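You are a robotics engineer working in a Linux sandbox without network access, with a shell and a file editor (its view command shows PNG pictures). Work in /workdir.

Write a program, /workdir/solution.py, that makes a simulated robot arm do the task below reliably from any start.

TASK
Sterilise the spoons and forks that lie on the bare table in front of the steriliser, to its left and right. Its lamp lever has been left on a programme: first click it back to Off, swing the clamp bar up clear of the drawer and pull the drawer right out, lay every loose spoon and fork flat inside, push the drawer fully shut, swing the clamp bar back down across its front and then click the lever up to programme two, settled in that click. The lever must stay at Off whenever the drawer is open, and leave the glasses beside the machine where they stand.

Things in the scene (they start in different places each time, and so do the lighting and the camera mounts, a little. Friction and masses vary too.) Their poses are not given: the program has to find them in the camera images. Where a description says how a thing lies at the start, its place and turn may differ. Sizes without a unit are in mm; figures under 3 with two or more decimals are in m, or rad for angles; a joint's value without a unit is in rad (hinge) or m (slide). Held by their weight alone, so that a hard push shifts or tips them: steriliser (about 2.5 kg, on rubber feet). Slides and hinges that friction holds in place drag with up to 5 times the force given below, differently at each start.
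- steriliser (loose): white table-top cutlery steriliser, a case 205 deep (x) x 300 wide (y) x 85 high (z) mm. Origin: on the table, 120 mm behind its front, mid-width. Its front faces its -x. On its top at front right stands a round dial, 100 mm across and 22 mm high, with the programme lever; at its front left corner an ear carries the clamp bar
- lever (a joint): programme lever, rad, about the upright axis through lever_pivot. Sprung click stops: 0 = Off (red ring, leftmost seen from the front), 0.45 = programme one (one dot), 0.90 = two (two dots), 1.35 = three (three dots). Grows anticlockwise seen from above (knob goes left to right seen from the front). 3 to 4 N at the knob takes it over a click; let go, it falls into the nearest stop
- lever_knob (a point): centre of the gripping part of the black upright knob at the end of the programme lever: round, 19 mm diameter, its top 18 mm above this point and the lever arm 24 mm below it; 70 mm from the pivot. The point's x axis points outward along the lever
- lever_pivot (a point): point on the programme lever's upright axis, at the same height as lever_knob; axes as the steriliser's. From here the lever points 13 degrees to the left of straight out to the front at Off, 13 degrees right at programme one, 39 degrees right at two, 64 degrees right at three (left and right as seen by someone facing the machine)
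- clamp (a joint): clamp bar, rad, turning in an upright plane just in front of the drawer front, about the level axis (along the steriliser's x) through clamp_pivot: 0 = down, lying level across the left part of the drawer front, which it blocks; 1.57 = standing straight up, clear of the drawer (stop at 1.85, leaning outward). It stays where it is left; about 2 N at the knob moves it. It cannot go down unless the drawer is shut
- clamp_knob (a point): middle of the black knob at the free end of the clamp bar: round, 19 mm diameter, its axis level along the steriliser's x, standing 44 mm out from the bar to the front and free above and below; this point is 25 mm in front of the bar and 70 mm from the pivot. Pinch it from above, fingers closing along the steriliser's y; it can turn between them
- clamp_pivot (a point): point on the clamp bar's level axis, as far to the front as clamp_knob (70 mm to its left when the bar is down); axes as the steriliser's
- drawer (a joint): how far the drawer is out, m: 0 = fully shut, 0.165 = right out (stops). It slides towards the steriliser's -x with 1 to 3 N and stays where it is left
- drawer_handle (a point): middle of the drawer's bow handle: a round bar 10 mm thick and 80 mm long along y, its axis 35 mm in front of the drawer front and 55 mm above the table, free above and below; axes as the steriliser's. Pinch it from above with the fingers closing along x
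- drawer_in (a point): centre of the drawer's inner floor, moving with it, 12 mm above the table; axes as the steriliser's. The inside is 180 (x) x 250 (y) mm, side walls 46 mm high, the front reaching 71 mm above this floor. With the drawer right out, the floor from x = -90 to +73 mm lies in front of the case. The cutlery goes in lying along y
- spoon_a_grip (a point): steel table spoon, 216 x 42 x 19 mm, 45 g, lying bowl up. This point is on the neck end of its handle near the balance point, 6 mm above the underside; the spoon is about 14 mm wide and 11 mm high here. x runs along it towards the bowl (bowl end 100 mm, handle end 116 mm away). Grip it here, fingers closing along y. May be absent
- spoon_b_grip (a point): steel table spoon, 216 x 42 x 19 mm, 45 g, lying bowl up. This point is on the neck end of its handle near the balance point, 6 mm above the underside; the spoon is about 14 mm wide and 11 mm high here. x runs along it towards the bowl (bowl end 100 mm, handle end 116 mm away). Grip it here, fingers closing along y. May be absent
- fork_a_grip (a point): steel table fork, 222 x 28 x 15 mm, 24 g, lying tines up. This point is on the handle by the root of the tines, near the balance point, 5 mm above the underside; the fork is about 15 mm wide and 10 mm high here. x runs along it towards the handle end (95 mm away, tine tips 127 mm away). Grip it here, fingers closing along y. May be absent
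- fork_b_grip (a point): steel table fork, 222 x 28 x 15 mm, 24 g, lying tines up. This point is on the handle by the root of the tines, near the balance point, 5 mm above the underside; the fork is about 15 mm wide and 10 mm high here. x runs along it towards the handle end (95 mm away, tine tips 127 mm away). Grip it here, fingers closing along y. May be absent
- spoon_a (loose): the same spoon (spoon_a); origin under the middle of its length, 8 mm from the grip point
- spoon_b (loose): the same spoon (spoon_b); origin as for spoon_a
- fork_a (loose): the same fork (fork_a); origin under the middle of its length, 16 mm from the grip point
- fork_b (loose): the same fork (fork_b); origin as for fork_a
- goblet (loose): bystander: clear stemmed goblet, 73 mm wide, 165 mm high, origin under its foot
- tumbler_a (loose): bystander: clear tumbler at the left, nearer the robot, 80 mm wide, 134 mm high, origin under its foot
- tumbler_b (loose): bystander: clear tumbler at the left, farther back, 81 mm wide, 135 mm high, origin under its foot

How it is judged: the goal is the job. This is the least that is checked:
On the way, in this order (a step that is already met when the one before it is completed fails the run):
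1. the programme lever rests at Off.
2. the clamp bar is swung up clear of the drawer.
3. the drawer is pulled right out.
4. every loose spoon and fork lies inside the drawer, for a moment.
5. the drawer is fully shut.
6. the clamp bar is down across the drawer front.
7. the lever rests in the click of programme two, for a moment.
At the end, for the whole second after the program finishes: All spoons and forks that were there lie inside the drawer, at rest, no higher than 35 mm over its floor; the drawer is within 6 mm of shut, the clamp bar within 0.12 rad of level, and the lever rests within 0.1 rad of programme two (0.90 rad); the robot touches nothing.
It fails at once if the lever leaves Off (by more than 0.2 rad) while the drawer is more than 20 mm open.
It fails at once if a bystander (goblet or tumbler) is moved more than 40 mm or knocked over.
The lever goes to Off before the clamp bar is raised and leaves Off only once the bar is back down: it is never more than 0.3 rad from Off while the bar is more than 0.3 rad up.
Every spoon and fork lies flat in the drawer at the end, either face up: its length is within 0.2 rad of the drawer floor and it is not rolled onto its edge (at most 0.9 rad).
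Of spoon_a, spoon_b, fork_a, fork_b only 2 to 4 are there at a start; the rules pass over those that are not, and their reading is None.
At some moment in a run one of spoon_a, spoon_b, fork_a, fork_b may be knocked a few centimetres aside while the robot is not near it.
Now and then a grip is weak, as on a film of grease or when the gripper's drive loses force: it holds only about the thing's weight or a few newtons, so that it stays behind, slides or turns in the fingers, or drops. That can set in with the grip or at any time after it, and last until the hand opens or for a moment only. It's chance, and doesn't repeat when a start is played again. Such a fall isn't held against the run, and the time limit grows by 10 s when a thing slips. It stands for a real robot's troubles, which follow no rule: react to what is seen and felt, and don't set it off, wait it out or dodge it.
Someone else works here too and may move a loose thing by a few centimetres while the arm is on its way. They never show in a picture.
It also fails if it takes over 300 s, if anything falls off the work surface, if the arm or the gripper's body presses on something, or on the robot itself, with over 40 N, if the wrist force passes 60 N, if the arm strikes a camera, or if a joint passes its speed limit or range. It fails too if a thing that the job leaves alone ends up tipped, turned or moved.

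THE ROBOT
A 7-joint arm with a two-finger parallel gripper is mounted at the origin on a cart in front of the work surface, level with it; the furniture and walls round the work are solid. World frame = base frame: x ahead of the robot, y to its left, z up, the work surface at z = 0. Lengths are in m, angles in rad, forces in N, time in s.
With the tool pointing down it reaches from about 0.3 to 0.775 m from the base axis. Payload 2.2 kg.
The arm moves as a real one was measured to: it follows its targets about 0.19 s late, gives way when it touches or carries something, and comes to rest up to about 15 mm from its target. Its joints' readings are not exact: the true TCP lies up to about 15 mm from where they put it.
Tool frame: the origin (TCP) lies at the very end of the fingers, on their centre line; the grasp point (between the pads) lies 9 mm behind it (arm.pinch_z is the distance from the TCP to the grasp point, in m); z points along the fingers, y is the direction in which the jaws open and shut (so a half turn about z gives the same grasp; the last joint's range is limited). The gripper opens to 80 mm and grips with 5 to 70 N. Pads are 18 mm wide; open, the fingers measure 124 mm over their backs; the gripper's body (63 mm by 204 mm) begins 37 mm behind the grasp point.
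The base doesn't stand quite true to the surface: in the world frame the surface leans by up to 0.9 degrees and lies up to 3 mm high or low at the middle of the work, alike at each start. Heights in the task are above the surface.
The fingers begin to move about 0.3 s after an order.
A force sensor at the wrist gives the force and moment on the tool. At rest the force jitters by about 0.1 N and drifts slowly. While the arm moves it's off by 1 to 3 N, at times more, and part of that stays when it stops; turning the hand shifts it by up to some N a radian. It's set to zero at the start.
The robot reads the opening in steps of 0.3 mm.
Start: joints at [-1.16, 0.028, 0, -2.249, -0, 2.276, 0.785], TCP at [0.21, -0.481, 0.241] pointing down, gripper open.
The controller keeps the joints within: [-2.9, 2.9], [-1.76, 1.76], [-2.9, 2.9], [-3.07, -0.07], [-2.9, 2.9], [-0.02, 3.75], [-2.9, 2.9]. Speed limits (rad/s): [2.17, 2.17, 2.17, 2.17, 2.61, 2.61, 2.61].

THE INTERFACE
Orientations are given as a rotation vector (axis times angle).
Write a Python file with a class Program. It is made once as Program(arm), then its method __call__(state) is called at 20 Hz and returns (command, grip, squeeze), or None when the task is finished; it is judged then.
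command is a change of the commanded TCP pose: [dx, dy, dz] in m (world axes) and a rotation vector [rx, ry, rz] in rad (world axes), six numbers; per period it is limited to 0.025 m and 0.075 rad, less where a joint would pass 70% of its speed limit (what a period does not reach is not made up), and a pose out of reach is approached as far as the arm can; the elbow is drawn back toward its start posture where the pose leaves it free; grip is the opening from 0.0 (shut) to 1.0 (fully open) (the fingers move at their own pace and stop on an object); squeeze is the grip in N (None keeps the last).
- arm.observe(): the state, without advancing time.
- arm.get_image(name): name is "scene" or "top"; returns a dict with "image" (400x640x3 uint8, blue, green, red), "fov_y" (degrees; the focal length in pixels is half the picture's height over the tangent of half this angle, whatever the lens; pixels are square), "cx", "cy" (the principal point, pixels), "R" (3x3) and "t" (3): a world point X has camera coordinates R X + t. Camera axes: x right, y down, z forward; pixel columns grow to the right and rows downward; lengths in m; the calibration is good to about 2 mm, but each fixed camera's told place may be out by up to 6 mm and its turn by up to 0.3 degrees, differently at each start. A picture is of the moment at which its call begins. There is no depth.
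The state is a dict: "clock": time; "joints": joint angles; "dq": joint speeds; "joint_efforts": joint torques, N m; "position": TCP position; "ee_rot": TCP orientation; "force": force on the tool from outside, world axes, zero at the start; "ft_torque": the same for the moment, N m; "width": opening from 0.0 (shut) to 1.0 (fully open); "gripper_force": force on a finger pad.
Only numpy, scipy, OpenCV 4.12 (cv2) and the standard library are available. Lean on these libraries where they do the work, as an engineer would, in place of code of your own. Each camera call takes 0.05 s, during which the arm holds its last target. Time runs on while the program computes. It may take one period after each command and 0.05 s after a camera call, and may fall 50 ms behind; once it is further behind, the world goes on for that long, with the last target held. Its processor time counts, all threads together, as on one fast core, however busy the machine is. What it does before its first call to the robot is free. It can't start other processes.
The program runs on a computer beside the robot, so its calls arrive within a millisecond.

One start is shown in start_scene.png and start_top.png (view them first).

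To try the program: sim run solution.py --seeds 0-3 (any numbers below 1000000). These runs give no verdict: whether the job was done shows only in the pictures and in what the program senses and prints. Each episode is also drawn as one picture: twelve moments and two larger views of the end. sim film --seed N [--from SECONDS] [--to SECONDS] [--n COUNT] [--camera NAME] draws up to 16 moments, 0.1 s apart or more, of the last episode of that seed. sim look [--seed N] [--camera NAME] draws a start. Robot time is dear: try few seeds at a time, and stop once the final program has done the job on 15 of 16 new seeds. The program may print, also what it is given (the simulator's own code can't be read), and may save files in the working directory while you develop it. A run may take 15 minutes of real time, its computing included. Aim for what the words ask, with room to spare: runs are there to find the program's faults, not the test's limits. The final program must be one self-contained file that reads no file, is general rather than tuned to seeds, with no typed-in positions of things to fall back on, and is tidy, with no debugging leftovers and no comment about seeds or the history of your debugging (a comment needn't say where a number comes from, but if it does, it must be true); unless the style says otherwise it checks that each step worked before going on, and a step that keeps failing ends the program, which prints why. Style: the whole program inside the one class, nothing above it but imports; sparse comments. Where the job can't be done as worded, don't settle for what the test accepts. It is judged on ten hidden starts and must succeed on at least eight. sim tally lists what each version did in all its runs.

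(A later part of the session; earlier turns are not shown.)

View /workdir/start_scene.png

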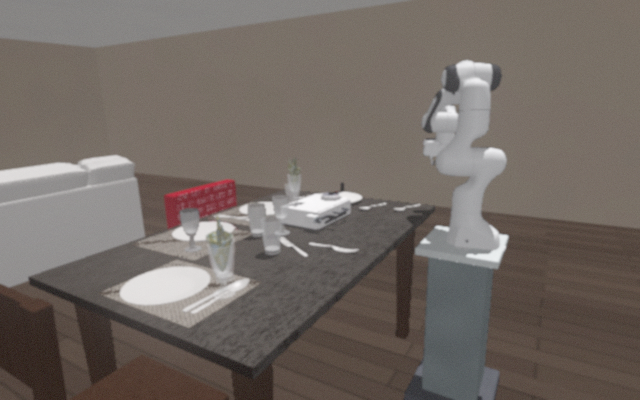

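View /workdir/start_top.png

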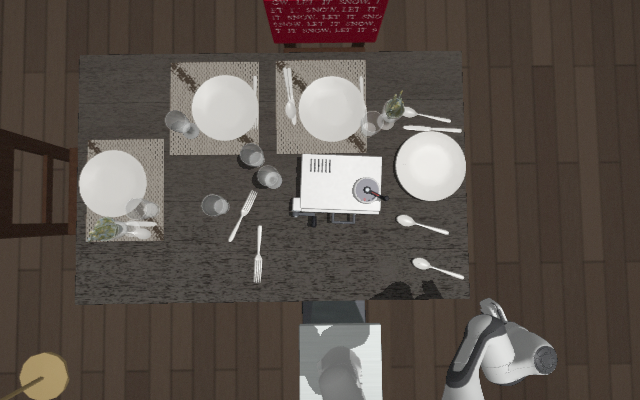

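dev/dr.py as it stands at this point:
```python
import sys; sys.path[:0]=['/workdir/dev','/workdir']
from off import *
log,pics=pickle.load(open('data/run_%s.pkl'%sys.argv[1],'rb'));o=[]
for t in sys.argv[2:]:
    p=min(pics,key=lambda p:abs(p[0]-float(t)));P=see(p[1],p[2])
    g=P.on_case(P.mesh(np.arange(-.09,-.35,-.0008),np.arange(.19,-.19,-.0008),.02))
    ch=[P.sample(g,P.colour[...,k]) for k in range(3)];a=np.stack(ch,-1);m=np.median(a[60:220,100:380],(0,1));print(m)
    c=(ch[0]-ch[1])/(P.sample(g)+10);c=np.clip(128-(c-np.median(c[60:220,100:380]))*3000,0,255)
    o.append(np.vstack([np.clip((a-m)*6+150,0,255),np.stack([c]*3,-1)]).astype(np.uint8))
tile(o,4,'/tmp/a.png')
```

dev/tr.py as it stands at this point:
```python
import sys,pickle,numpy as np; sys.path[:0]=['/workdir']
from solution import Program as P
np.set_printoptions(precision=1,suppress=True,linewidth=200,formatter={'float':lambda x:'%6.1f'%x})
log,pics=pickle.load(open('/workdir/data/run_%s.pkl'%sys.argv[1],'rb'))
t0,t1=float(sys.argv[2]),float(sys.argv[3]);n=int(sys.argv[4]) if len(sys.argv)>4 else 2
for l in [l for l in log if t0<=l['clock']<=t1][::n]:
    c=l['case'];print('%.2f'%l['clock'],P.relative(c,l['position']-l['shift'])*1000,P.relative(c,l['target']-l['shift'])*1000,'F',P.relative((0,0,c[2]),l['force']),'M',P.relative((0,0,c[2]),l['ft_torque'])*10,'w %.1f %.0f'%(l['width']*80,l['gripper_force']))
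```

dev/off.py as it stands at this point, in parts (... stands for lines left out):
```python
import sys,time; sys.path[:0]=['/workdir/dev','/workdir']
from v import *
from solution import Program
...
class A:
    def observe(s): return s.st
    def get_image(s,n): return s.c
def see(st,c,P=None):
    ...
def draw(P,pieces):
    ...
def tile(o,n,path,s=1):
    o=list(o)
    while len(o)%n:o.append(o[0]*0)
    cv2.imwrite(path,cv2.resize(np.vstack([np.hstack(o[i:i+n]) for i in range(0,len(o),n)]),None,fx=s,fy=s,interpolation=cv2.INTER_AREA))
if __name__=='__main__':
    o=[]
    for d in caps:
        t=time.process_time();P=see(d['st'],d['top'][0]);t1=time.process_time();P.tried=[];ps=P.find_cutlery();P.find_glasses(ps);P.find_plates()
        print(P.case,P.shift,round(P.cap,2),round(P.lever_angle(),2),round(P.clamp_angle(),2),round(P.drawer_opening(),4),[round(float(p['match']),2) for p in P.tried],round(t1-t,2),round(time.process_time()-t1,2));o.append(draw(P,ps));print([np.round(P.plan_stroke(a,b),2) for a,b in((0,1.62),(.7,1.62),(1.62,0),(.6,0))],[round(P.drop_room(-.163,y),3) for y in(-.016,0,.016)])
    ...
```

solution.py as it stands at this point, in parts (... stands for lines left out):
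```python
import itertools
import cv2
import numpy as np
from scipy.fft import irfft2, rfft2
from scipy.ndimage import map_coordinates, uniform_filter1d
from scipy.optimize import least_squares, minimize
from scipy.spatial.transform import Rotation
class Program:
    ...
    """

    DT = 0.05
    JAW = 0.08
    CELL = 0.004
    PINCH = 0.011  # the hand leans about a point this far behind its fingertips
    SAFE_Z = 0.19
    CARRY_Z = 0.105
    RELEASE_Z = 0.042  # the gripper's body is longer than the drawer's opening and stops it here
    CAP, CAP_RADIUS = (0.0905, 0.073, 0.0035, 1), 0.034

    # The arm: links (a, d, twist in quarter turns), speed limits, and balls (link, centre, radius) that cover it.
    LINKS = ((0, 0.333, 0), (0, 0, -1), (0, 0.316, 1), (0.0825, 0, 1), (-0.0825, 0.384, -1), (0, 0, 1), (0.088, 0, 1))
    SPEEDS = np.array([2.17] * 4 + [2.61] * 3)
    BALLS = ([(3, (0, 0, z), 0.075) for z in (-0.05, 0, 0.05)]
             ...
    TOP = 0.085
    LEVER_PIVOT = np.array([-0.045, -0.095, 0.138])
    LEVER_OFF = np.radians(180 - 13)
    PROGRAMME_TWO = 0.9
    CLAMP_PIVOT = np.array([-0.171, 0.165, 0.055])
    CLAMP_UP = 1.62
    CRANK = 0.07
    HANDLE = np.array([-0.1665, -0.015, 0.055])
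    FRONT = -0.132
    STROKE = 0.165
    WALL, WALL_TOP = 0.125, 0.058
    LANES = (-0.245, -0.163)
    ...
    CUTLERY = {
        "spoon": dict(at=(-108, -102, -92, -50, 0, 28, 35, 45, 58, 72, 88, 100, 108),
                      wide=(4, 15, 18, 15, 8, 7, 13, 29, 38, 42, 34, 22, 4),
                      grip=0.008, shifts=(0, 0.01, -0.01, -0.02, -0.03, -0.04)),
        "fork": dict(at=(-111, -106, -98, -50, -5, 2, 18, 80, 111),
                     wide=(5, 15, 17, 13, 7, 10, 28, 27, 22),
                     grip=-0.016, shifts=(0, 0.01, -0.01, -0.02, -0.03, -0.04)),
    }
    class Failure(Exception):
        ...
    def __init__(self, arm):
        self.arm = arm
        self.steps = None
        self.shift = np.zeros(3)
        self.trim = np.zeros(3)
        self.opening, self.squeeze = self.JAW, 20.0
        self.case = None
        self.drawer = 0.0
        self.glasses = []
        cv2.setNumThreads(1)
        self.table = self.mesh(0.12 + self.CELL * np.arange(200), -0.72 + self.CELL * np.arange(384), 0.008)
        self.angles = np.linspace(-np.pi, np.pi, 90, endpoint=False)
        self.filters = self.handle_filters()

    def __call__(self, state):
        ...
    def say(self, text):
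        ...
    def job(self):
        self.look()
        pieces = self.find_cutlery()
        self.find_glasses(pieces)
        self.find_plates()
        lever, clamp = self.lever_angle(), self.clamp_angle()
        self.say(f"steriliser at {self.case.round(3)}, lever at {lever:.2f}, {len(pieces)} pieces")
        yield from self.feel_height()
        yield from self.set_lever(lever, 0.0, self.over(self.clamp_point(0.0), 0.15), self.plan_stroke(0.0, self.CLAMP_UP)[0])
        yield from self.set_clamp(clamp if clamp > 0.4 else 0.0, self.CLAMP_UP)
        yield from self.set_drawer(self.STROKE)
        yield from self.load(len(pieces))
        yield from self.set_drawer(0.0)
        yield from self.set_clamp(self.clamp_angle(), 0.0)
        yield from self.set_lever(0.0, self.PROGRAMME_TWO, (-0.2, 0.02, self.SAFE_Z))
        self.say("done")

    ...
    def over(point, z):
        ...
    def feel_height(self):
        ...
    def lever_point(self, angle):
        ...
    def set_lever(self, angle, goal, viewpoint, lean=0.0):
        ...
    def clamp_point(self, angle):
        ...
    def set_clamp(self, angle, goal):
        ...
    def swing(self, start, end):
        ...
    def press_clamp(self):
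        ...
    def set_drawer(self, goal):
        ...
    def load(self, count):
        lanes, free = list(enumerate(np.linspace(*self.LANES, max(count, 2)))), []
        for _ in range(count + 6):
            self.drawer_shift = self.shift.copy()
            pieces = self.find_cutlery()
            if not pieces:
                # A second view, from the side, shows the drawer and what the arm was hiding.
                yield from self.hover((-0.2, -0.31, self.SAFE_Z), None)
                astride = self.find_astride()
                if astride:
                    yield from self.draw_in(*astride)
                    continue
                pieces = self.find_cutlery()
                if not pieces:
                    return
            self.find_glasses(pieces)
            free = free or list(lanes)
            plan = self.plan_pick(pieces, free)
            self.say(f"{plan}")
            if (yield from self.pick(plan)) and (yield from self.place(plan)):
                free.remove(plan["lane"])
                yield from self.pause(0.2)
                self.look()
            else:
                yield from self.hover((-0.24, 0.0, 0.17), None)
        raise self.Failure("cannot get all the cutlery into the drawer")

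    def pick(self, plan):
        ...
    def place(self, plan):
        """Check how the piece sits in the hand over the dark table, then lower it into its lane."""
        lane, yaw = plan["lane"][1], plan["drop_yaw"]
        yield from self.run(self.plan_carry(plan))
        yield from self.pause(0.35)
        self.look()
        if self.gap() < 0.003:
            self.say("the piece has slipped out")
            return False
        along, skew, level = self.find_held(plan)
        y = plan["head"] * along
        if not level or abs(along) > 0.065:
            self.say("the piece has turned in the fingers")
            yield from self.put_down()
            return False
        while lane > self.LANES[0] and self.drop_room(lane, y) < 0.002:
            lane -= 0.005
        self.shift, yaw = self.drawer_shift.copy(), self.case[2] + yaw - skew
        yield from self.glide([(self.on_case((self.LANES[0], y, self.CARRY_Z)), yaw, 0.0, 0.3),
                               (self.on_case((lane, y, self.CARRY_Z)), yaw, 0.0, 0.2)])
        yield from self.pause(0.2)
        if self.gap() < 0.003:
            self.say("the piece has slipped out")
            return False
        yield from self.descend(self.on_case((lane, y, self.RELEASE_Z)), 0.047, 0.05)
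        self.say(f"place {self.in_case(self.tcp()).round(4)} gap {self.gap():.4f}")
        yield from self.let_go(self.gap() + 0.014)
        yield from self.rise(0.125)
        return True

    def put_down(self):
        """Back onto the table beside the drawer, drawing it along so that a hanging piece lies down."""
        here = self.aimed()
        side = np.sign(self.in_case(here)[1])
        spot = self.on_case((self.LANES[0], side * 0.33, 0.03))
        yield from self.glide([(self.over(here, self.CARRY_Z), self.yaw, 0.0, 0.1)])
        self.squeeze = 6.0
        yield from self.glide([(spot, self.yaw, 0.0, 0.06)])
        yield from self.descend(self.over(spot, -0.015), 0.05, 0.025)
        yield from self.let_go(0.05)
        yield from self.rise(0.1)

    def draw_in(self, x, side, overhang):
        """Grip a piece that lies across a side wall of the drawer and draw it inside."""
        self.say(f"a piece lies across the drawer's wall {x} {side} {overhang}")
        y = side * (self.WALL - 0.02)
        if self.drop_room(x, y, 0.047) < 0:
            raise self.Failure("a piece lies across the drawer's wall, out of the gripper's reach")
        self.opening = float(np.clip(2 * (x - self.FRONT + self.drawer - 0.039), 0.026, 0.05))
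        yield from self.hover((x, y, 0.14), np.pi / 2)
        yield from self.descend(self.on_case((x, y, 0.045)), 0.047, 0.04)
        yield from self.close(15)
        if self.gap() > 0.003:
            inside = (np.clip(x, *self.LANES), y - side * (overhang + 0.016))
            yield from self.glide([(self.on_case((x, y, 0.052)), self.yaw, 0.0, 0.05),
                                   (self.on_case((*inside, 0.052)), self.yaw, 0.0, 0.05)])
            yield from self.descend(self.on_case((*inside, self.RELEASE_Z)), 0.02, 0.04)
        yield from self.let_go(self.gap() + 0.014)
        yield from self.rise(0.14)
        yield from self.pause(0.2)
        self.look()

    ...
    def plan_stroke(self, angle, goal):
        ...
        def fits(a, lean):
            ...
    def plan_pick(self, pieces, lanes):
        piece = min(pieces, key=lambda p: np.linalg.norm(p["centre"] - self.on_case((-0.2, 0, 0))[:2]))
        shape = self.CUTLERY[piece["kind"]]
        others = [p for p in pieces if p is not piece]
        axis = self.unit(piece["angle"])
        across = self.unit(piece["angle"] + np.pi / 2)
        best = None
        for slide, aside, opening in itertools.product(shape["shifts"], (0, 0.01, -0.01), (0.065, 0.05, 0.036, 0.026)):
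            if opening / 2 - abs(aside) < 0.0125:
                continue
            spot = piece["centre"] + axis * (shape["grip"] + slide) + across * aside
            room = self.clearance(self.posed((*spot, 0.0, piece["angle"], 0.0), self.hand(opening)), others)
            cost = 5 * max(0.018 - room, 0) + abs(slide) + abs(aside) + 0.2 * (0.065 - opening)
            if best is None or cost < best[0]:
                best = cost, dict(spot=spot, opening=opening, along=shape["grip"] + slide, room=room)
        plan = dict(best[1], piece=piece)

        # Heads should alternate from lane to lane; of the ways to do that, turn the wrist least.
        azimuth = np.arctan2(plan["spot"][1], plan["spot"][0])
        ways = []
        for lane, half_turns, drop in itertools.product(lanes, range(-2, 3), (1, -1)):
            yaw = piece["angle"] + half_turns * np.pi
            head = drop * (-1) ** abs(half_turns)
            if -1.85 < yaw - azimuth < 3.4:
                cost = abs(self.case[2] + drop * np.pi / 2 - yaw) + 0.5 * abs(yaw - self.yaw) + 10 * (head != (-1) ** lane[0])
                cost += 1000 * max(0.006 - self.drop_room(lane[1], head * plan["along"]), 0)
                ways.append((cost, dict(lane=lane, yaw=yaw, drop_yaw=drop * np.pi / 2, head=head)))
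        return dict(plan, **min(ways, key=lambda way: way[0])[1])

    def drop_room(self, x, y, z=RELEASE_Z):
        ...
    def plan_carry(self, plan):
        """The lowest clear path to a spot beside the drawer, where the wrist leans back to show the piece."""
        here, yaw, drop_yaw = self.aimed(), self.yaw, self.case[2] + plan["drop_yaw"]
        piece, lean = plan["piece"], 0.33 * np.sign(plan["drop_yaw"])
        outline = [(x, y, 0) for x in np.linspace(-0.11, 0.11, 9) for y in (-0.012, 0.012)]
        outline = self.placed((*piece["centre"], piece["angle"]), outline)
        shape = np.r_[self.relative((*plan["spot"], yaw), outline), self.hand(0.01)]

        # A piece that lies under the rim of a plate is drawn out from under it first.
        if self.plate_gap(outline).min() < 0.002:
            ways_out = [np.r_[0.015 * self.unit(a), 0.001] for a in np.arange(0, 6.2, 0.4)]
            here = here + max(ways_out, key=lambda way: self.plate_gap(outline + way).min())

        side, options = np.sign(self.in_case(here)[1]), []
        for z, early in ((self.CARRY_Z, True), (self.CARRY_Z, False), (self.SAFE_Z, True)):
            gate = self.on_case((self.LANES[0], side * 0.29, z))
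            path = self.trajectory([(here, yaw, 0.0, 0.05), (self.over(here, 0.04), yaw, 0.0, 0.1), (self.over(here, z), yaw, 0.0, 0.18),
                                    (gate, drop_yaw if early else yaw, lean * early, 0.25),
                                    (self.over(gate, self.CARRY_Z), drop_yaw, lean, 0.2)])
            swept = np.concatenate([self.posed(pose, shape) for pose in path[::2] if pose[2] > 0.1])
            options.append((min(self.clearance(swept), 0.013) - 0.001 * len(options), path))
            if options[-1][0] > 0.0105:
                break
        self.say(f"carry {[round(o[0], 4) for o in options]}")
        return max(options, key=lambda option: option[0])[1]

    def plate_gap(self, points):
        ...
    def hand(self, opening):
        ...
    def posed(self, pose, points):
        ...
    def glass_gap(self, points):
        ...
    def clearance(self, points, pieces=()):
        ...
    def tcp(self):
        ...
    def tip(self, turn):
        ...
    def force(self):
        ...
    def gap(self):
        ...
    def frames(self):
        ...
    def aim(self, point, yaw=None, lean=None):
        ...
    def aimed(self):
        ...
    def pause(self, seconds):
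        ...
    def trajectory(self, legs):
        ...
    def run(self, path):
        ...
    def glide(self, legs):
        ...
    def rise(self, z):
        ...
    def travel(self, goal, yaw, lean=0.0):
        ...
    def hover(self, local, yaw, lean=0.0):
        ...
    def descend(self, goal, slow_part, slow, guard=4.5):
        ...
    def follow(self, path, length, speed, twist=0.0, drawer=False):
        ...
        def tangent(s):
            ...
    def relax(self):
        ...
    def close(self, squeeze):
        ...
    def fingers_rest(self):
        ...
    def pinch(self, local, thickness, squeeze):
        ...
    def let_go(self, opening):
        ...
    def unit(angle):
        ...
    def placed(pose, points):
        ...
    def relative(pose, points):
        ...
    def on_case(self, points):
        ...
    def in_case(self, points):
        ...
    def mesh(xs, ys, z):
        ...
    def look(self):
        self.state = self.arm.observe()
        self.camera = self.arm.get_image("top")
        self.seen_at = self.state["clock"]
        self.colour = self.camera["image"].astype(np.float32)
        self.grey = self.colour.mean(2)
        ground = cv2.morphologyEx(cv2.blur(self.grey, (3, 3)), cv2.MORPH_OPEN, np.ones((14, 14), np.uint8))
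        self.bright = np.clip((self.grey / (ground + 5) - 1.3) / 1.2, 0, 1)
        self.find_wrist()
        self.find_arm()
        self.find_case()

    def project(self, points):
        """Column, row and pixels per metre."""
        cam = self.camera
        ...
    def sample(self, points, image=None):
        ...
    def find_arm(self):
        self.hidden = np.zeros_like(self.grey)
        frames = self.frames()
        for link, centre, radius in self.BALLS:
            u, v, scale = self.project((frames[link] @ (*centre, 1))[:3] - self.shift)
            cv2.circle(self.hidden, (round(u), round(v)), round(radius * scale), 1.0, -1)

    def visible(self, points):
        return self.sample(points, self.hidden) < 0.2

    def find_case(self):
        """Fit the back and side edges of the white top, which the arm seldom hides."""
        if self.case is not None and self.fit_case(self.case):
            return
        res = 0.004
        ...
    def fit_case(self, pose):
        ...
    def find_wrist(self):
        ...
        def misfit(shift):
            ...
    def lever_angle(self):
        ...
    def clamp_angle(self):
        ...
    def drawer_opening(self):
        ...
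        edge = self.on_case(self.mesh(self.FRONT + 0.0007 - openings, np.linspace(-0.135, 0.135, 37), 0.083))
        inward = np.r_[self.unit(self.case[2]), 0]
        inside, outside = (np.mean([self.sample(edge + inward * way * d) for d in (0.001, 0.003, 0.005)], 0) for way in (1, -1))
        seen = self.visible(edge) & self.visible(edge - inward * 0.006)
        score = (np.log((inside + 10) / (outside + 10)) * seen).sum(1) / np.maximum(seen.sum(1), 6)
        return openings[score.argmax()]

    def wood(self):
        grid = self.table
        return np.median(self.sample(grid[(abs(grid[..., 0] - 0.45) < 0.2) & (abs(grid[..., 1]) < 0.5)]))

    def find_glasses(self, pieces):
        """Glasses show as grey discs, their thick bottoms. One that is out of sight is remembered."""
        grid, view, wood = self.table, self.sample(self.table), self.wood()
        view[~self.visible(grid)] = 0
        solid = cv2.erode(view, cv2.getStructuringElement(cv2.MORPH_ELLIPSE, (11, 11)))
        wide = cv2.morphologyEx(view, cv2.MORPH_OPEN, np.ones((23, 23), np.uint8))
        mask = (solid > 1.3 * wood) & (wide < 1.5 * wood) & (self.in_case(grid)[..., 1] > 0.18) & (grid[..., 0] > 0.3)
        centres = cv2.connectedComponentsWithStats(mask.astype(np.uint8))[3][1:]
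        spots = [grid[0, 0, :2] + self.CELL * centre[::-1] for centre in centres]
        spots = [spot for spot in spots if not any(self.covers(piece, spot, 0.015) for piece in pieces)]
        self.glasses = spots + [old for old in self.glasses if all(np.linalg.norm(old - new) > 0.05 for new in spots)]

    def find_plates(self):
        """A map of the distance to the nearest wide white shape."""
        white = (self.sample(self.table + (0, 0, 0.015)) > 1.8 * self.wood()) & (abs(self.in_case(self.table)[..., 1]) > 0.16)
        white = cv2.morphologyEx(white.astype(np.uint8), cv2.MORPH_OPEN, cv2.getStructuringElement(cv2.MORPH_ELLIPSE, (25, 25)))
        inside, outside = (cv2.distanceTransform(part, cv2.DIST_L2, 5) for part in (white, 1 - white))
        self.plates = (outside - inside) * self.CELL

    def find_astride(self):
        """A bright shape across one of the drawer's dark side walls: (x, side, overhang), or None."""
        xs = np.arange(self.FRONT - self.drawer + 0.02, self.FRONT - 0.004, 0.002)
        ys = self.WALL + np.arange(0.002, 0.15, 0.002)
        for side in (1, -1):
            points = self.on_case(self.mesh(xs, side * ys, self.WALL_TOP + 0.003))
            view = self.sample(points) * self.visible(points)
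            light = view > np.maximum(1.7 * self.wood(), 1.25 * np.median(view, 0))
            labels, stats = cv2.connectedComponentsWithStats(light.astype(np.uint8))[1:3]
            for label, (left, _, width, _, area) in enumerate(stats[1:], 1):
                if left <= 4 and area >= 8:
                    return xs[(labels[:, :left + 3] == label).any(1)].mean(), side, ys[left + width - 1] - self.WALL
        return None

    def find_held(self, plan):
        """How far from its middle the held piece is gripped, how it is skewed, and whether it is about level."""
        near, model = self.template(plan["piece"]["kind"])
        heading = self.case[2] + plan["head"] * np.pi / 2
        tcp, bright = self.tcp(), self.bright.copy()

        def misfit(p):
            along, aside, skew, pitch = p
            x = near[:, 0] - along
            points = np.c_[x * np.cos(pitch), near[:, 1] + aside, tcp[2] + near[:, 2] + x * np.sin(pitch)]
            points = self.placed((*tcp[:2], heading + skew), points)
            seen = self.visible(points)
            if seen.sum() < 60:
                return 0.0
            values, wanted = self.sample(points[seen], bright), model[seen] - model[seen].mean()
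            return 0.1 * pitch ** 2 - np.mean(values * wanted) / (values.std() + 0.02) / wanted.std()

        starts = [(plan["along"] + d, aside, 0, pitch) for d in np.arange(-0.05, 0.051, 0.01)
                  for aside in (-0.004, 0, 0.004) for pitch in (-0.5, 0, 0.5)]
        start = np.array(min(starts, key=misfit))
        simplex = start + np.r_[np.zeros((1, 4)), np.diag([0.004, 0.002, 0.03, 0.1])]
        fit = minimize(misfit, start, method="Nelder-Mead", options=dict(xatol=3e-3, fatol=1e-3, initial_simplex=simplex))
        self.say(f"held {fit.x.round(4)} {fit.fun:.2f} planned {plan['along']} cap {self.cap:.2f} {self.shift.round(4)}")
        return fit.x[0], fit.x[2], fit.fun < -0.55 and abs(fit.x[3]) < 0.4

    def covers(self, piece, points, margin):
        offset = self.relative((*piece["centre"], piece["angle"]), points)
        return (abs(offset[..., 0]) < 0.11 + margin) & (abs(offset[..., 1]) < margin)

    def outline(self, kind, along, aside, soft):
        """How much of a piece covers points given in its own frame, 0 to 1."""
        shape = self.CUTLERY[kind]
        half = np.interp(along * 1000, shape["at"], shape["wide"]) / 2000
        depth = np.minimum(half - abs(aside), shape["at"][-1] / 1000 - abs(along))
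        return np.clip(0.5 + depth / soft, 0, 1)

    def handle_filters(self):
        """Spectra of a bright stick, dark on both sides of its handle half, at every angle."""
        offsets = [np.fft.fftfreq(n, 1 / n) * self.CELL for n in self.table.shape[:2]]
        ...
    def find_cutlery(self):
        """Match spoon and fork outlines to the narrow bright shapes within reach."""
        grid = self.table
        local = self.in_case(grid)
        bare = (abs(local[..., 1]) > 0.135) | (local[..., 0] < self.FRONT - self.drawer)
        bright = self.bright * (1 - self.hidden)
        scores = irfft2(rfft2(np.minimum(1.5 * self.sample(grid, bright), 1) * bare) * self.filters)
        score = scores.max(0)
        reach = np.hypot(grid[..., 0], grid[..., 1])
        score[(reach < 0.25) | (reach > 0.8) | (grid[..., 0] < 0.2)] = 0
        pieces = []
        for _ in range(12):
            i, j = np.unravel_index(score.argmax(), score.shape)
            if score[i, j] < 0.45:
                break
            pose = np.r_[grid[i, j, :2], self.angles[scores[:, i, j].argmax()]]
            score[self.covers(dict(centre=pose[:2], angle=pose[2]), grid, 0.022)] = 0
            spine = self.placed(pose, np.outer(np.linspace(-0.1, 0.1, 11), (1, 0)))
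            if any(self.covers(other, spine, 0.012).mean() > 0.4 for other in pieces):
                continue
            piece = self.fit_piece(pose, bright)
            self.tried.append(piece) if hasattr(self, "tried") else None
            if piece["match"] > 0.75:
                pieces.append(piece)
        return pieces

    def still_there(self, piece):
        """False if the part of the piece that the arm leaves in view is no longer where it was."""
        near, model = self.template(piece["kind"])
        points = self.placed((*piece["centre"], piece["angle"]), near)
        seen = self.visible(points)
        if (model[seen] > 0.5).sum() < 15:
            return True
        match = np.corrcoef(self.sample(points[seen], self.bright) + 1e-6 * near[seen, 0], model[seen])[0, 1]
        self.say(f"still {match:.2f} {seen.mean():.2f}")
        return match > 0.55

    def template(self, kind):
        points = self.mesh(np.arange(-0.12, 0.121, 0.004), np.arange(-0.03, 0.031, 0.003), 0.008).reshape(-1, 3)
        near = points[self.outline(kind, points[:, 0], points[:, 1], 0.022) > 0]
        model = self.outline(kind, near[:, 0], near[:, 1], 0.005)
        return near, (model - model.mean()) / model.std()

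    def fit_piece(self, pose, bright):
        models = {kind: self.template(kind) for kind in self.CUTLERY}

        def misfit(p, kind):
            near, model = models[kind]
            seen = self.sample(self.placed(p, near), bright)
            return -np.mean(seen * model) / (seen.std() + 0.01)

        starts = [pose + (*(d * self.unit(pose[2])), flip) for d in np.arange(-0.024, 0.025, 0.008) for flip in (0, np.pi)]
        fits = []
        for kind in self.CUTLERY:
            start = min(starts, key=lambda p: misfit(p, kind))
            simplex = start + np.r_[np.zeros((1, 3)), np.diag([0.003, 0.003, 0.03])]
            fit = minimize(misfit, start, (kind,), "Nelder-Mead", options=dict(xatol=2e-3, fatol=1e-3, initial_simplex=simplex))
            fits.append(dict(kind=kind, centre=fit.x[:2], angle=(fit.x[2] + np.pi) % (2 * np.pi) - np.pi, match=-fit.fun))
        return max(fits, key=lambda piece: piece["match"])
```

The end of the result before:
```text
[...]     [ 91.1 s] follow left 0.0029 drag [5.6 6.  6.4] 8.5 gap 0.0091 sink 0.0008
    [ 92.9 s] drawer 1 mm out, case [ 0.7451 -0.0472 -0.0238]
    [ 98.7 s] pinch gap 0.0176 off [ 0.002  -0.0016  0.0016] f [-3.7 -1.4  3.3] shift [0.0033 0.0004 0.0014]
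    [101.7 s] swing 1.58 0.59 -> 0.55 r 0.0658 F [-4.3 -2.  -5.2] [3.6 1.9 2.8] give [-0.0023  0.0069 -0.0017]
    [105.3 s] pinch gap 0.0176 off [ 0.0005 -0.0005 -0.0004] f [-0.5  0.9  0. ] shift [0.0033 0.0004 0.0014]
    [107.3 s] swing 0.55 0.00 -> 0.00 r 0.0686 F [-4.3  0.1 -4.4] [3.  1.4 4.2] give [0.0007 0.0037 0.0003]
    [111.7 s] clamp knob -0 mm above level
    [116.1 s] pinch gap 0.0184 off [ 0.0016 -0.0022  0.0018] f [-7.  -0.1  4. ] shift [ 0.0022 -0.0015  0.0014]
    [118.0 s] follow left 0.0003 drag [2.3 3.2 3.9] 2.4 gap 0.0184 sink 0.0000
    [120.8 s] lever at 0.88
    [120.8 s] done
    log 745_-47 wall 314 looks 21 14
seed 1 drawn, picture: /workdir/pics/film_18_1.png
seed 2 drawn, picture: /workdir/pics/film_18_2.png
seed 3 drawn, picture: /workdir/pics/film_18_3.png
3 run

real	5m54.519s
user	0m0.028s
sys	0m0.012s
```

```bash
cd /workdir; cat > dev/gate.py <<'E'
import sys; sys.path[:0]=['/workdir/dev','/workdir']
from off import *
def at(n,t):
    log,pics=pickle.load(open('data/run_%s.pkl'%n,'rb'))
    p=min(pics,key=lambda p:abs(p[0]-t));a=A();a.st=p[1];a.c=p[2];P=Program(a);P.case=p[3].copy();P.shift=p[4].copy();P.drawer=p[5];P.look();return P
def crop(P,c,z,lab,h=.19):
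    g=P.mesh(np.arange(c[0]+.13,c[0]-.1299,-.001),np.arange(c[1]+h,c[1]-h+.0001,-.001),z)
    a=np.stack([P.sample(g,P.colour[...,k]) for k in range(3)],-1).astype(np.uint8);m=P.sample(g,P.hidden);a[(m>.1)&(m<.3)]=(0,0,255)
    cv2.putText(a,lab,(3,15),0,.5,(0,255,255));b=np.stack([(P.sample(g,P.bright)*255).astype(np.uint8)]*3,-1);return np.vstack([a,b])
if __name__=='__main__':
    o=[]
    for n,ts in(('674_-1',(44.7,60.6,76.8,93,109)),('747_86',(47.5,62.3)),('745_-47',(45.1,59.7,75.3))):
        for t in ts:
            P=at(n,t);o.append(crop(P,P.tcp(),.11,'%s %.1f'%(n,t)))
    for n,t,c in(('747_86',72.8,(.59,-.38)),('747_86',75.5,(.59,-.38)),('674_-1',52.9,(.44,-.3)),('674_-1',68.9,(.44,-.3)),('674_-1',116,(.47,-.03))):
        P=at(n,t);o.append(crop(P,c,.01,'%s %.1f'%(n,t)))
    tile(o,5,'/tmp/a.png')
E
python3 dev/gate.py
```

View /tmp/a.png

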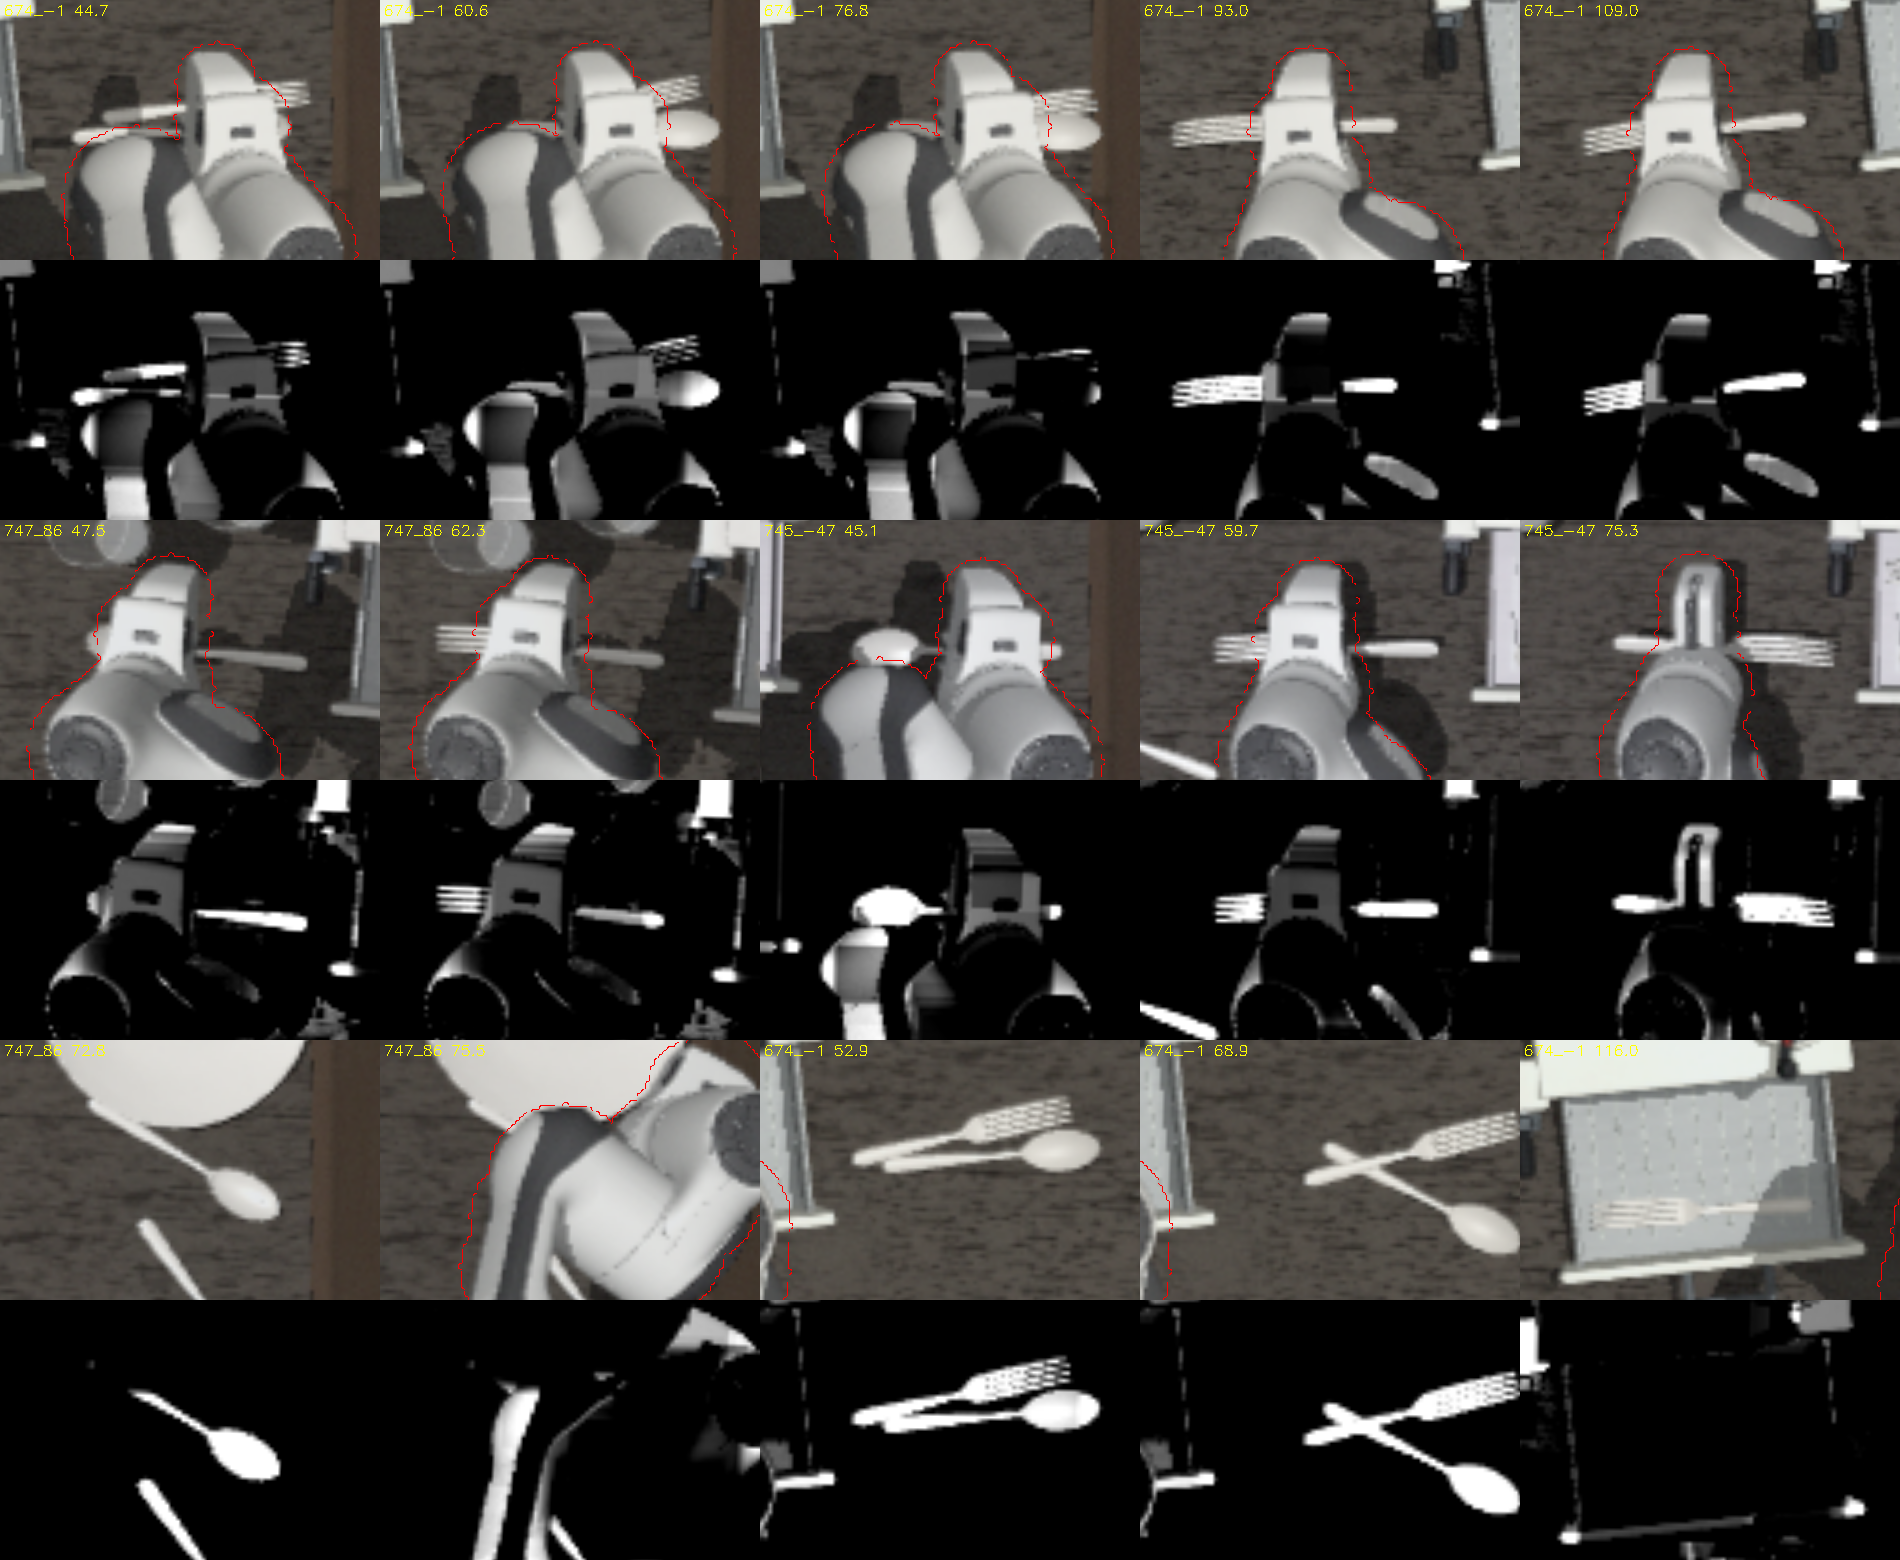

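```bash
cd /workdir; cp solution.py dev/v3.py; python3 - <<'E'
s=open('solution.py').read()
def cut(s,a,b,new):
    i=s.index(a); j=s.index(b,i); return s[:i]+new+s[j:]
def rep(s,a,b):
    assert a in s,a
    return s.replace(a,b)
s=rep(s,"CARRY_Z = 0.105","CARRY_Z = 0.115")
s=rep(s,"0.33 * np.sign(plan[\"drop_yaw\"])","0.48 * np.sign(plan[\"drop_yaw\"])")
s=rep(s,"        self.glasses = []\n","        self.glasses = []\n        self.plates = None\n        self.doubted = None\n")
s=rep(s,"        self.find_plates()\n","")
s=rep(s,'''        ground = cv2.morphologyEx(cv2.blur(self.grey, (3, 3)), cv2.MORPH_OPEN, np.ones((14, 14), np.uint8))
        self.bright = np.clip((self.grey / (ground + 5) - 1.3) / 1.2, 0, 1)
        self.find_wrist()
        self.find_arm()
        self.find_case()
''','''        self.find_wrist()
        self.find_arm()
        self.find_case()
        if self.plates is None:
            self.find_plates()
        self.find_bright()
''')
s=rep(s,'''    def visible(self, points):
        return self.sample(points, self.hidden) < 0.2
''','''    def find_bright(self):
        """How much brighter than the table round it each pixel is, leaving out arm, plates and machine."""
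        self.covered = np.maximum(self.hidden, self.plate_mask)
        front = self.FRONT - self.drawer
        for (x0, x1), (y0, y1) in (((self.FRONT, 0.088), (-0.153, 0.153)), ((-0.152, -0.078), (0.14, 0.18)),
                                   ((front, self.FRONT), (-0.132, 0.132)), ((front - 0.003, front + 0.015), (-0.148, 0.148))):
            self.paint(self.covered, self.on_case(list(itertools.product((x0, x1), (y0, y1), (0.01, self.TOP)))))
        bare = np.where(self.covered > 0, self.wood, self.grey)
        ground = cv2.morphologyEx(cv2.blur(bare, (3, 3)), cv2.MORPH_OPEN, np.ones((14, 14), np.uint8))
        self.bright = np.clip((bare / (ground + 5) - 1.3) / 1.2, 0, 1) * (1 - self.covered)

    def paint(self, mask, points):
        pixels = np.column_stack(self.project(points)[:2]).round().astype(np.int32)
        cv2.fillConvexPoly(mask, cv2.convexHull(pixels), 1.0)

    def visible(self, points, mask=None):
        return self.sample(points, self.hidden if mask is None else mask) < 0.2
''')
s=cut(s,"    def wood(self)","    def find_glasses","")
s=rep(s,"self.sample(self.table), self.wood()","self.sample(self.table), self.wood")
s=cut(s,"    def find_plates","    def covers",'''    def find_plates(self):
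        """The table's own brightness, the wide white shapes on it, and a map of the distance to them."""
        grid = self.table
        self.wood = np.median(self.sample(grid[(abs(grid[..., 0] - 0.45) < 0.2) & (abs(grid[..., 1]) < 0.5)]))
        white = ((self.grey > 1.8 * self.wood) & (self.hidden == 0)).astype(np.float32)
        white = cv2.morphologyEx(white, cv2.MORPH_OPEN, cv2.getStructuringElement(cv2.MORPH_ELLIPSE, (41, 41)))
        labels = cv2.connectedComponents(white.astype(np.uint8))[1]
        u, v, _ = self.project(self.on_case((0, 0, self.TOP)))
        white[labels == labels[round(v), round(u)]] = 0
        self.plate_mask = cv2.dilate(white, np.ones((3, 3), np.uint8))
        white = (self.sample(grid + (0, 0, 0.015), white) > 0.5).astype(np.uint8)
        inside, outside = (cv2.distanceTransform(part, cv2.DIST_L2, 5) for part in (white, 1 - white))
        self.plates = (outside - inside) * self.CELL

    def find_astride(self):
        """A bright shape sticking out over a side wall of the drawer: (x, side, overhang), or None."""
        xs = np.arange(self.FRONT - self.drawer + 0.024, self.FRONT - 0.008, 0.002)
        ys = np.arange(self.WALL + 0.008, 0.28, 0.002)
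        for side in (1, -1):
            points = self.on_case(self.mesh(xs, side * ys, self.WALL_TOP + 0.003))
            light = (self.sample(points) > 1.4 * self.wood) & self.visible(points)
            labels, stats = cv2.connectedComponentsWithStats(light.astype(np.uint8))[1:3]
            for label, (left, _, length, _, area) in enumerate(stats[1:], 1):
                if left == 0 and length >= 2 and area >= 6:
                    return xs[labels[:, 0] == label].mean(), side, ys[length - 1] - self.WALL
        return None

    def find_held(self, plan):
        """How far from its middle the held piece is gripped, how it is skewed, and whether it is about level."""
        covered, tcp = self.covered.copy(), self.tcp()
        for other in plan["others"]:
            corners = list(itertools.product((-0.118, 0.118), (-0.022, 0.022), (0.008,)))
            self.paint(covered, self.placed((*other["centre"], other["angle"]), corners))
        strip = self.mesh(np.arange(-0.19, 0.191, 0.003), np.arange(-0.036, 0.037, 0.003), tcp[2] + 0.01).reshape(-1, 3)
        points = self.placed((*tcp[:2], self.case[2] + plan["head"] * np.pi / 2), strip)
        seen = self.visible(points, covered)
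        x, y, bright = strip[seen, 0], strip[seen, 1], np.minimum(1.5 * self.sample(points[seen], self.bright), 1)

        def model(along, aside, skew, scale):
            return self.outline(plan["piece"]["kind"], x / scale + along, y - aside - skew * x, 0.005)

        def misfit(p):
            prior = 300 * abs(p[0] - plan["along"]) + 60 * abs(p[2]) + 150 * abs(p[3] - 1)
            return np.sum((model(*p) - bright) ** 2) + prior

        starts = itertools.product(plan["along"] + np.arange(-0.07, 0.071, 0.007), (-0.005, 0, 0.005), (0,), (0.5, 0.7, 0.85, 1))
        start = np.array(min(starts, key=misfit))
        simplex = start + np.r_[np.zeros((1, 4)), np.diag([0.004, 0.002, 0.03, 0.03])]
        fit = minimize(misfit, start, method="Nelder-Mead", options=dict(xatol=1e-3, fatol=0.1, initial_simplex=simplex))
        cover = model(*fit.x)
        found = cover.sum() < 15 or np.sum(cover * bright) > 0.5 * cover.sum()
        self.say(f"held {fit.x.round(4)} {fit.fun:.0f} cover {cover.sum():.0f} {np.sum(cover * bright):.0f} planned {plan['along']:.3f} cap {self.cap:.2f} {self.shift.round(4)}")
        return fit.x[0], fit.x[2], found and fit.x[3] > 0.85

''')
s=cut(s,"        local = self.in_case(grid)\n        bare","        score = scores.max","        scores = irfft2(rfft2(np.minimum(1.5 * self.sample(grid, self.bright), 1)) * self.filters)\n")
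s=rep(s,"self.fit_piece(pose, bright)","self.fit_piece(pose)").replace('piece["match"] > 0.75','piece["match"] > 0.7')
s=cut(s,"    def still_there","    def template",'''    def agreement(self, kind, pose):
        """How well the uncovered part of an outline matches the picture, and how large that part is."""
        near, model = self.templates[kind]
        points = self.placed(pose, near)
        seen = self.visible(points, self.covered)
        share = np.mean(seen[model > 0.5])
        if share < 0.08:
            return 0.0, share
        values, model = self.sample(points[seen], self.bright), model[seen]
        return np.mean(values * (model - model.mean())) / (values.std() + 0.01) / (model.std() + 0.01), share

    def still_there(self, piece):
        """False if what the arm leaves in view of the piece is out of place, unless a second look found it there."""
        match, share = self.agreement(piece["kind"], (*piece["centre"], piece["angle"]))
        self.say(f"still {match:.2f} {share:.2f}")
        confirmed = self.doubted is not None and np.linalg.norm(self.doubted - piece["centre"]) < 0.005
        self.doubted = piece["centre"]
        return confirmed or share < 0.08 or match > 0.55

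''')
s=rep(s,"    def fit_piece(self, pose, bright):\n        models = {kind: self.template(kind) for kind in self.CUTLERY}\n","    def fit_piece(self, pose):\n        bright = self.bright + 0.3 * self.covered\n")
s=rep(s,"near, model = models[kind]","near, model = self.templates[kind]")
s=rep(s,"        self.filters = self.handle_filters()\n","        self.filters = self.handle_filters()\n        self.templates = {kind: self.template(kind) for kind in self.CUTLERY}\n")
s=cut(s,"            fits.append(dict(kind","        return max(fits",'''            match, share = self.agreement(kind, fit.x)
            angle = (fit.x[2] + np.pi) % (2 * np.pi) - np.pi
            fits.append(dict(kind=kind, centre=fit.x[:2], angle=angle, match=match * (share > 0.6)))
''')
s=rep(s,"plan = dict(best[1], piece=piece)","plan = dict(best[1], piece=piece, others=others)")
s=rep(s,'''            self.say(f"{plan}")''','''            self.say(f"{plan['piece']['kind']} of {len(pieces)} m {plan['piece']['match']:.2f} at {plan['spot'].round(3)} open {plan['opening']} along {plan['along']:.3f} room {plan['room']:.3f} lane {plan['lane'][0]} head {plan['head']}")''')
s=rep(s,'''        yield from self.run(self.plan_carry(plan))
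''','''        path = self.plan_carry(plan)
        yield from self.run(path)
''')
s=rep(s,"abs(along) > 0.065","abs(along) > 0.075").replace("yield from self.put_down()","yield from self.put_back(path)")
s=cut(s,"    def put_down","    def draw_in",'''    def put_back(self, path):
        """Retrace the way with a light grip at the end, so that a hanging piece can turn and lie down."""
        back = path[path[:, 2] > 0.1][::-1]
        yield from self.run(back)
        self.squeeze = 6.0
        yield from self.descend(self.over(back[-1], -0.02), 0.11, 0.035)
        yield from self.let_go(self.gap() + 0.016)
        yield from self.rise(0.1)

''')
open('solution.py','w').write(s)
s=open('dev/off.py').read()
s=s.replace(";P.find_plates()","").replace(";print([np.round(P.plan_stroke(a,b),2) for a,b in((0,1.62),(.7,1.62),(1.62,0),(.6,0))],[round(P.drop_room(-.163,y),3) for y in(-.016,0,.016)])","")
open('dev/off.py','w').write(s)
s=open('dev/gate.py').read()
s=s.replace("P=Program(a);P.case","P=see(pics[0][1],pics[0][2]);P.arm=a;P.case").replace("m=P.sample(g,P.hidden)","m=P.sample(g,P.covered)")
open('dev/gate.py','w').write(s)
E
cat > dev/t2.py <<'E'
import sys; sys.path[:0]=['/workdir/dev','/workdir']
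from gate import *
for n,t,k,h,al,tp in(('674_-1',44.7,'spoon',-1,.008,36.7),('674_-1',60.6,'fork',-1,-.016,52.9),('674_-1',76.8,'fork',-1,-.036,68.9),('674_-1',93,'fork',1,-.046,85.3),('674_-1',109,'fork',1,-.016,101.3),('747_86',47.5,'spoon',1,.008,37.6),('747_86',62.3,'fork',1,-.016,52.5),('745_-47',45.1,'spoon',1,.008,37.2),('745_-47',59.7,'fork',1,-.006,50.1),('745_-47',75.3,'fork',-1,-.016,65.4)):
    Q=at(n,tp);Q.drawer=.165;Q.look();ps=Q.find_cutlery();P=at(n,t);me=min([p for p in ps if p['kind']==k],key=lambda p:np.linalg.norm(p['centre']-P.tcp()[:2]))
    for d in(0,.025):P.find_held(dict(piece=me,others=[p for p in ps if p is not me],head=h,along=al+d))
for n in('674_-1','747_86','745_-47','702_82'):
    log,pics=pickle.load(open('data/run_%s.pkl'%n,'rb'));P=None
    for p in pics:
        if P:P.drawer=p[5];P.shift[2]=p[4][2]
        P=see(p[1],p[2],P)
        if P.drawer>.1:P.tried=[];ps=P.find_cutlery();print(n,round(p[0],1),[round(float(q['match']),2) for q in P.tried],P.find_astride())
E
OPENBLAS_NUM_THREADS=1 python3 dev/t2.py; python3 dev/off.py | head -8
```

```text
[ 44.7 s] held [0.0118 0.0053 0.0096 1.    ] 3 cover 33 29 planned 0.008 cap -0.44 [ 0.0023 -0.0122  0.0012]
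[ 44.7 s] held [ 0.0125  0.004  -0.      1.    ] 8 cover 34 29 planned 0.033 cap -0.44 [ 0.0023 -0.0122  0.0012]
[ 60.6 s] held [-0.0369 -0.0007 -0.0785  1.    ] 117 cover 160 149 planned -0.016 cap -0.43 [ 0.0031 -0.0123  0.0012]
[ 60.6 s] held [-0.0371 -0.0005 -0.0804  1.0001] 125 cover 161 150 planned 0.009 cap -0.43 [ 0.0031 -0.0123  0.0012]
[ 76.8 s] held [-0.037  -0.0145 -0.0002  1.0007] 102 cover 145 136 planned -0.036 cap -0.45 [ 0.003  -0.012   0.0012]
[ 76.8 s] held [-0.0369 -0.0142 -0.001   1.0004] 110 cover 144 135 planned -0.011 cap -0.45 [ 0.003  -0.012   0.0012]
[ 93.0 s] held [-0.0439 -0.004  -0.0597  1.0004] 17 cover 291 260 planned -0.046 cap -0.50 [ 0.0064 -0.0051  0.0012]
[ 93.0 s] held [-0.0431 -0.004  -0.0593  1.0002] 23 cover 289 260 planned -0.021 cap -0.50 [ 0.0064 -0.0051  0.0012]
[109.0 s] held [-0.015  -0.0022  0.0066  0.9998] 9 cover 244 217 planned -0.016 cap -0.44 [ 0.0057 -0.0053  0.0012]
[109.0 s] held [-0.0147 -0.0021  0.0069  0.9999] 16 cover 243 217 planned 0.009 cap -0.44 [ 0.0057 -0.0053  0.0012]
[ 47.5 s] held [ 0.0083  0.001  -0.0001  1.0255] 12 cover 179 154 planned 0.008 cap -0.40 [-0.     -0.0026  0.0034]
[ 47.5 s] held [ 0.0087  0.001  -0.      1.0264] 20 cover 179 154 planned 0.033 cap -0.40 [-0.     -0.0026  0.0034]
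[ 62.3 s] held [-0.016   0.0002 -0.0034  1.0002] 18 cover 213 169 planned -0.016 cap -0.42 [-0.0007 -0.0022  0.0034]
[ 62.3 s] held [-0.0156  0.0002 -0.0043  1.0011] 26 cover 213 169 planned 0.009 cap -0.42 [-0.0007 -0.0022  0.0034]
[ 45.1 s] held [ 0.0055 -0.0013 -0.0001  0.9891] 14 cover 250 221 planned 0.008 cap -0.41 [-0.0007  0.0008  0.0014]
[ 45.1 s] held [ 0.0057 -0.0013 -0.0002  0.9902] 22 cover 251 222 planned 0.033 cap -0.41 [-0.0007  0.0008  0.0014]
[ 59.7 s] held [-0.0027 -0.0015  0.0208  1.0002] 18 cover 233 206 planned -0.006 cap -0.55 [0.0042 0.0049 0.0014]
[ 59.7 s] held [-0.002  -0.0017  0.02    0.9999] 24 cover 231 206 planned 0.019 cap -0.55 [0.0042 0.0049 0.0014]
[ 75.3 s] held [-0.0127  0.004  -0.02    0.9953] 31 cover 352 313 planned -0.016 cap -0.64 [0.0056 0.0042 0.0014]
[ 75.3 s] held [-0.0122  0.004  -0.0183  0.9944] 36 cover 351 313 planned 0.009 cap -0.64 [0.0056 0.0042 0.0014]
674_-1 38.8 [0.93, 0.93, 0.0] None
674_-1 44.7 [0.93] None
674_-1 52.9 [0.93, 0.78, 0.59, 0.29] None
674_-1 54.8 [0.93] None
674_-1 60.6 [0.93] None
674_-1 68.9 [0.93, 0.84, 0.87] None
674_-1 71.1 [0.93] None
674_-1 76.8 [0.93] None
674_-1 85.3 [0.93, 0.52, 0.57] None
674_-1 87.5 [0.52, 0.57] None
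674_-1 93.0 [0.52, 0.57, 0.83] None
674_-1 101.3 [0.93, 0.52, 0.57] None
674_-1 103.6 [0.52, 0.57] None
674_-1 109.0 [0.52, 0.57, 0.72] None
674_-1 114.2 [0.52, 0.57] None
674_-1 116.1 [] None
747_86 41.3 [0.94, 0.94, 0.62] None
747_86 47.5 [0.94, 0.94, 0.67] None
747_86 52.5 [0.94, 0.92, 0.94] None
747_86 56.2 [0.94, 0.94, 0.63] None
747_86 62.3 [0.94, 0.94] None
747_86 67.5 [0.94, 0.94] None
747_86 70.3 [] None
747_86 72.8 [0.94, 0.93] None
747_86 75.5 [] None
747_86 78.1 [0.94, 0.93] None
747_86 80.8 [] None
747_86 83.4 [0.94, 0.93] None
747_86 86.1 [] None
747_86 88.6 [0.94, 0.93] None
747_86 91.4 [] None
747_86 93.9 [0.94, 0.93] None
747_86 96.6 [] None
747_86 99.2 [0.94, 0.93] None
747_86 101.9 [] None
747_86 104.5 [0.94, 0.93] None
747_86 107.2 [] None
747_86 109.8 [0.94, 0.93] None
745_-47 39.2 [0.93, 0.93] None
745_-47 45.1 [0.93, 0.93] None
745_-47 50.1 [0.93, 0.93] None
745_-47 52.9 [] None
745_-47 59.7 [0.93, 0.0] None
745_-47 65.4 [0.93] None
745_-47 68.5 [0.51] None
745_-47 75.3 [0.84] None
745_-47 80.7 [] None
745_-47 82.8 [] None
745_-47 86.0 [] None
745_-47 92.9 [] None
702_82 34.7 [0.92, 0.92] None
702_82 41.7 [0.92, 0.92] None
702_82 45.1 [0.92, 0.92] None
702_82 48.7 [0.92] None
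702_82 56.6 [0.92] None
702_82 60.7 [0.92] None
702_82 63.5 [] None
702_82 71.3 [] None
702_82 75.0 [] None
702_82 77.0 [] None
702_82 78.8 [] None
702_82 86.0 [] None
[ 0.6745 -0.0016  0.0952] [-0.0013 -0.0115  0.    ] -0.44 0.89 0.12 0.0 [0.93, 0.94, 0.94] 1.05 0.4
[ 0.7473  0.0862 -0.1006] [-0.0065 -0.0046  0.    ] -0.47 0.51 0.08 0.001 [0.94, 0.92, 0.95, 0.94] 0.89 0.5
[ 0.7452 -0.0473 -0.0221] [-0.0033  0.0031  0.    ] -0.44 0.88 -0.1 0.001 [0.93, 0.93, 0.95] 0.84 0.31
[ 0.6395 -0.0066  0.0101] [-0.0041 -0.0052  0.    ] -0.46 0.91 0.02 0.001 [0.94, 0.95] 0.87 0.25
[ 0.6807  0.1019 -0.0292] [-0.004  -0.0003  0.    ] -0.4 1.35 0.06 0.001 [0.93, 0.93] 0.87 0.21
[ 0.6644  0.1022 -0.0546] [-0.002  -0.0074  0.    ] -0.41 0.43 0.08 0.0 [0.92, 0.93] 0.87 0.24
[ 0.7029  0.0823 -0.0604] [ 0.002  -0.0105  0.    ] -0.44 0.45 -0.1 0.0 [0.92, 0.95, 0.92] 0.79 0.37
[ 0.6744  0.0616 -0.09  ] [-0.0055 -0.0037  0.    ] -0.44 0.89 0.1 0.001 [0.93, 0.94, 0.95] 1.12 0.34
```

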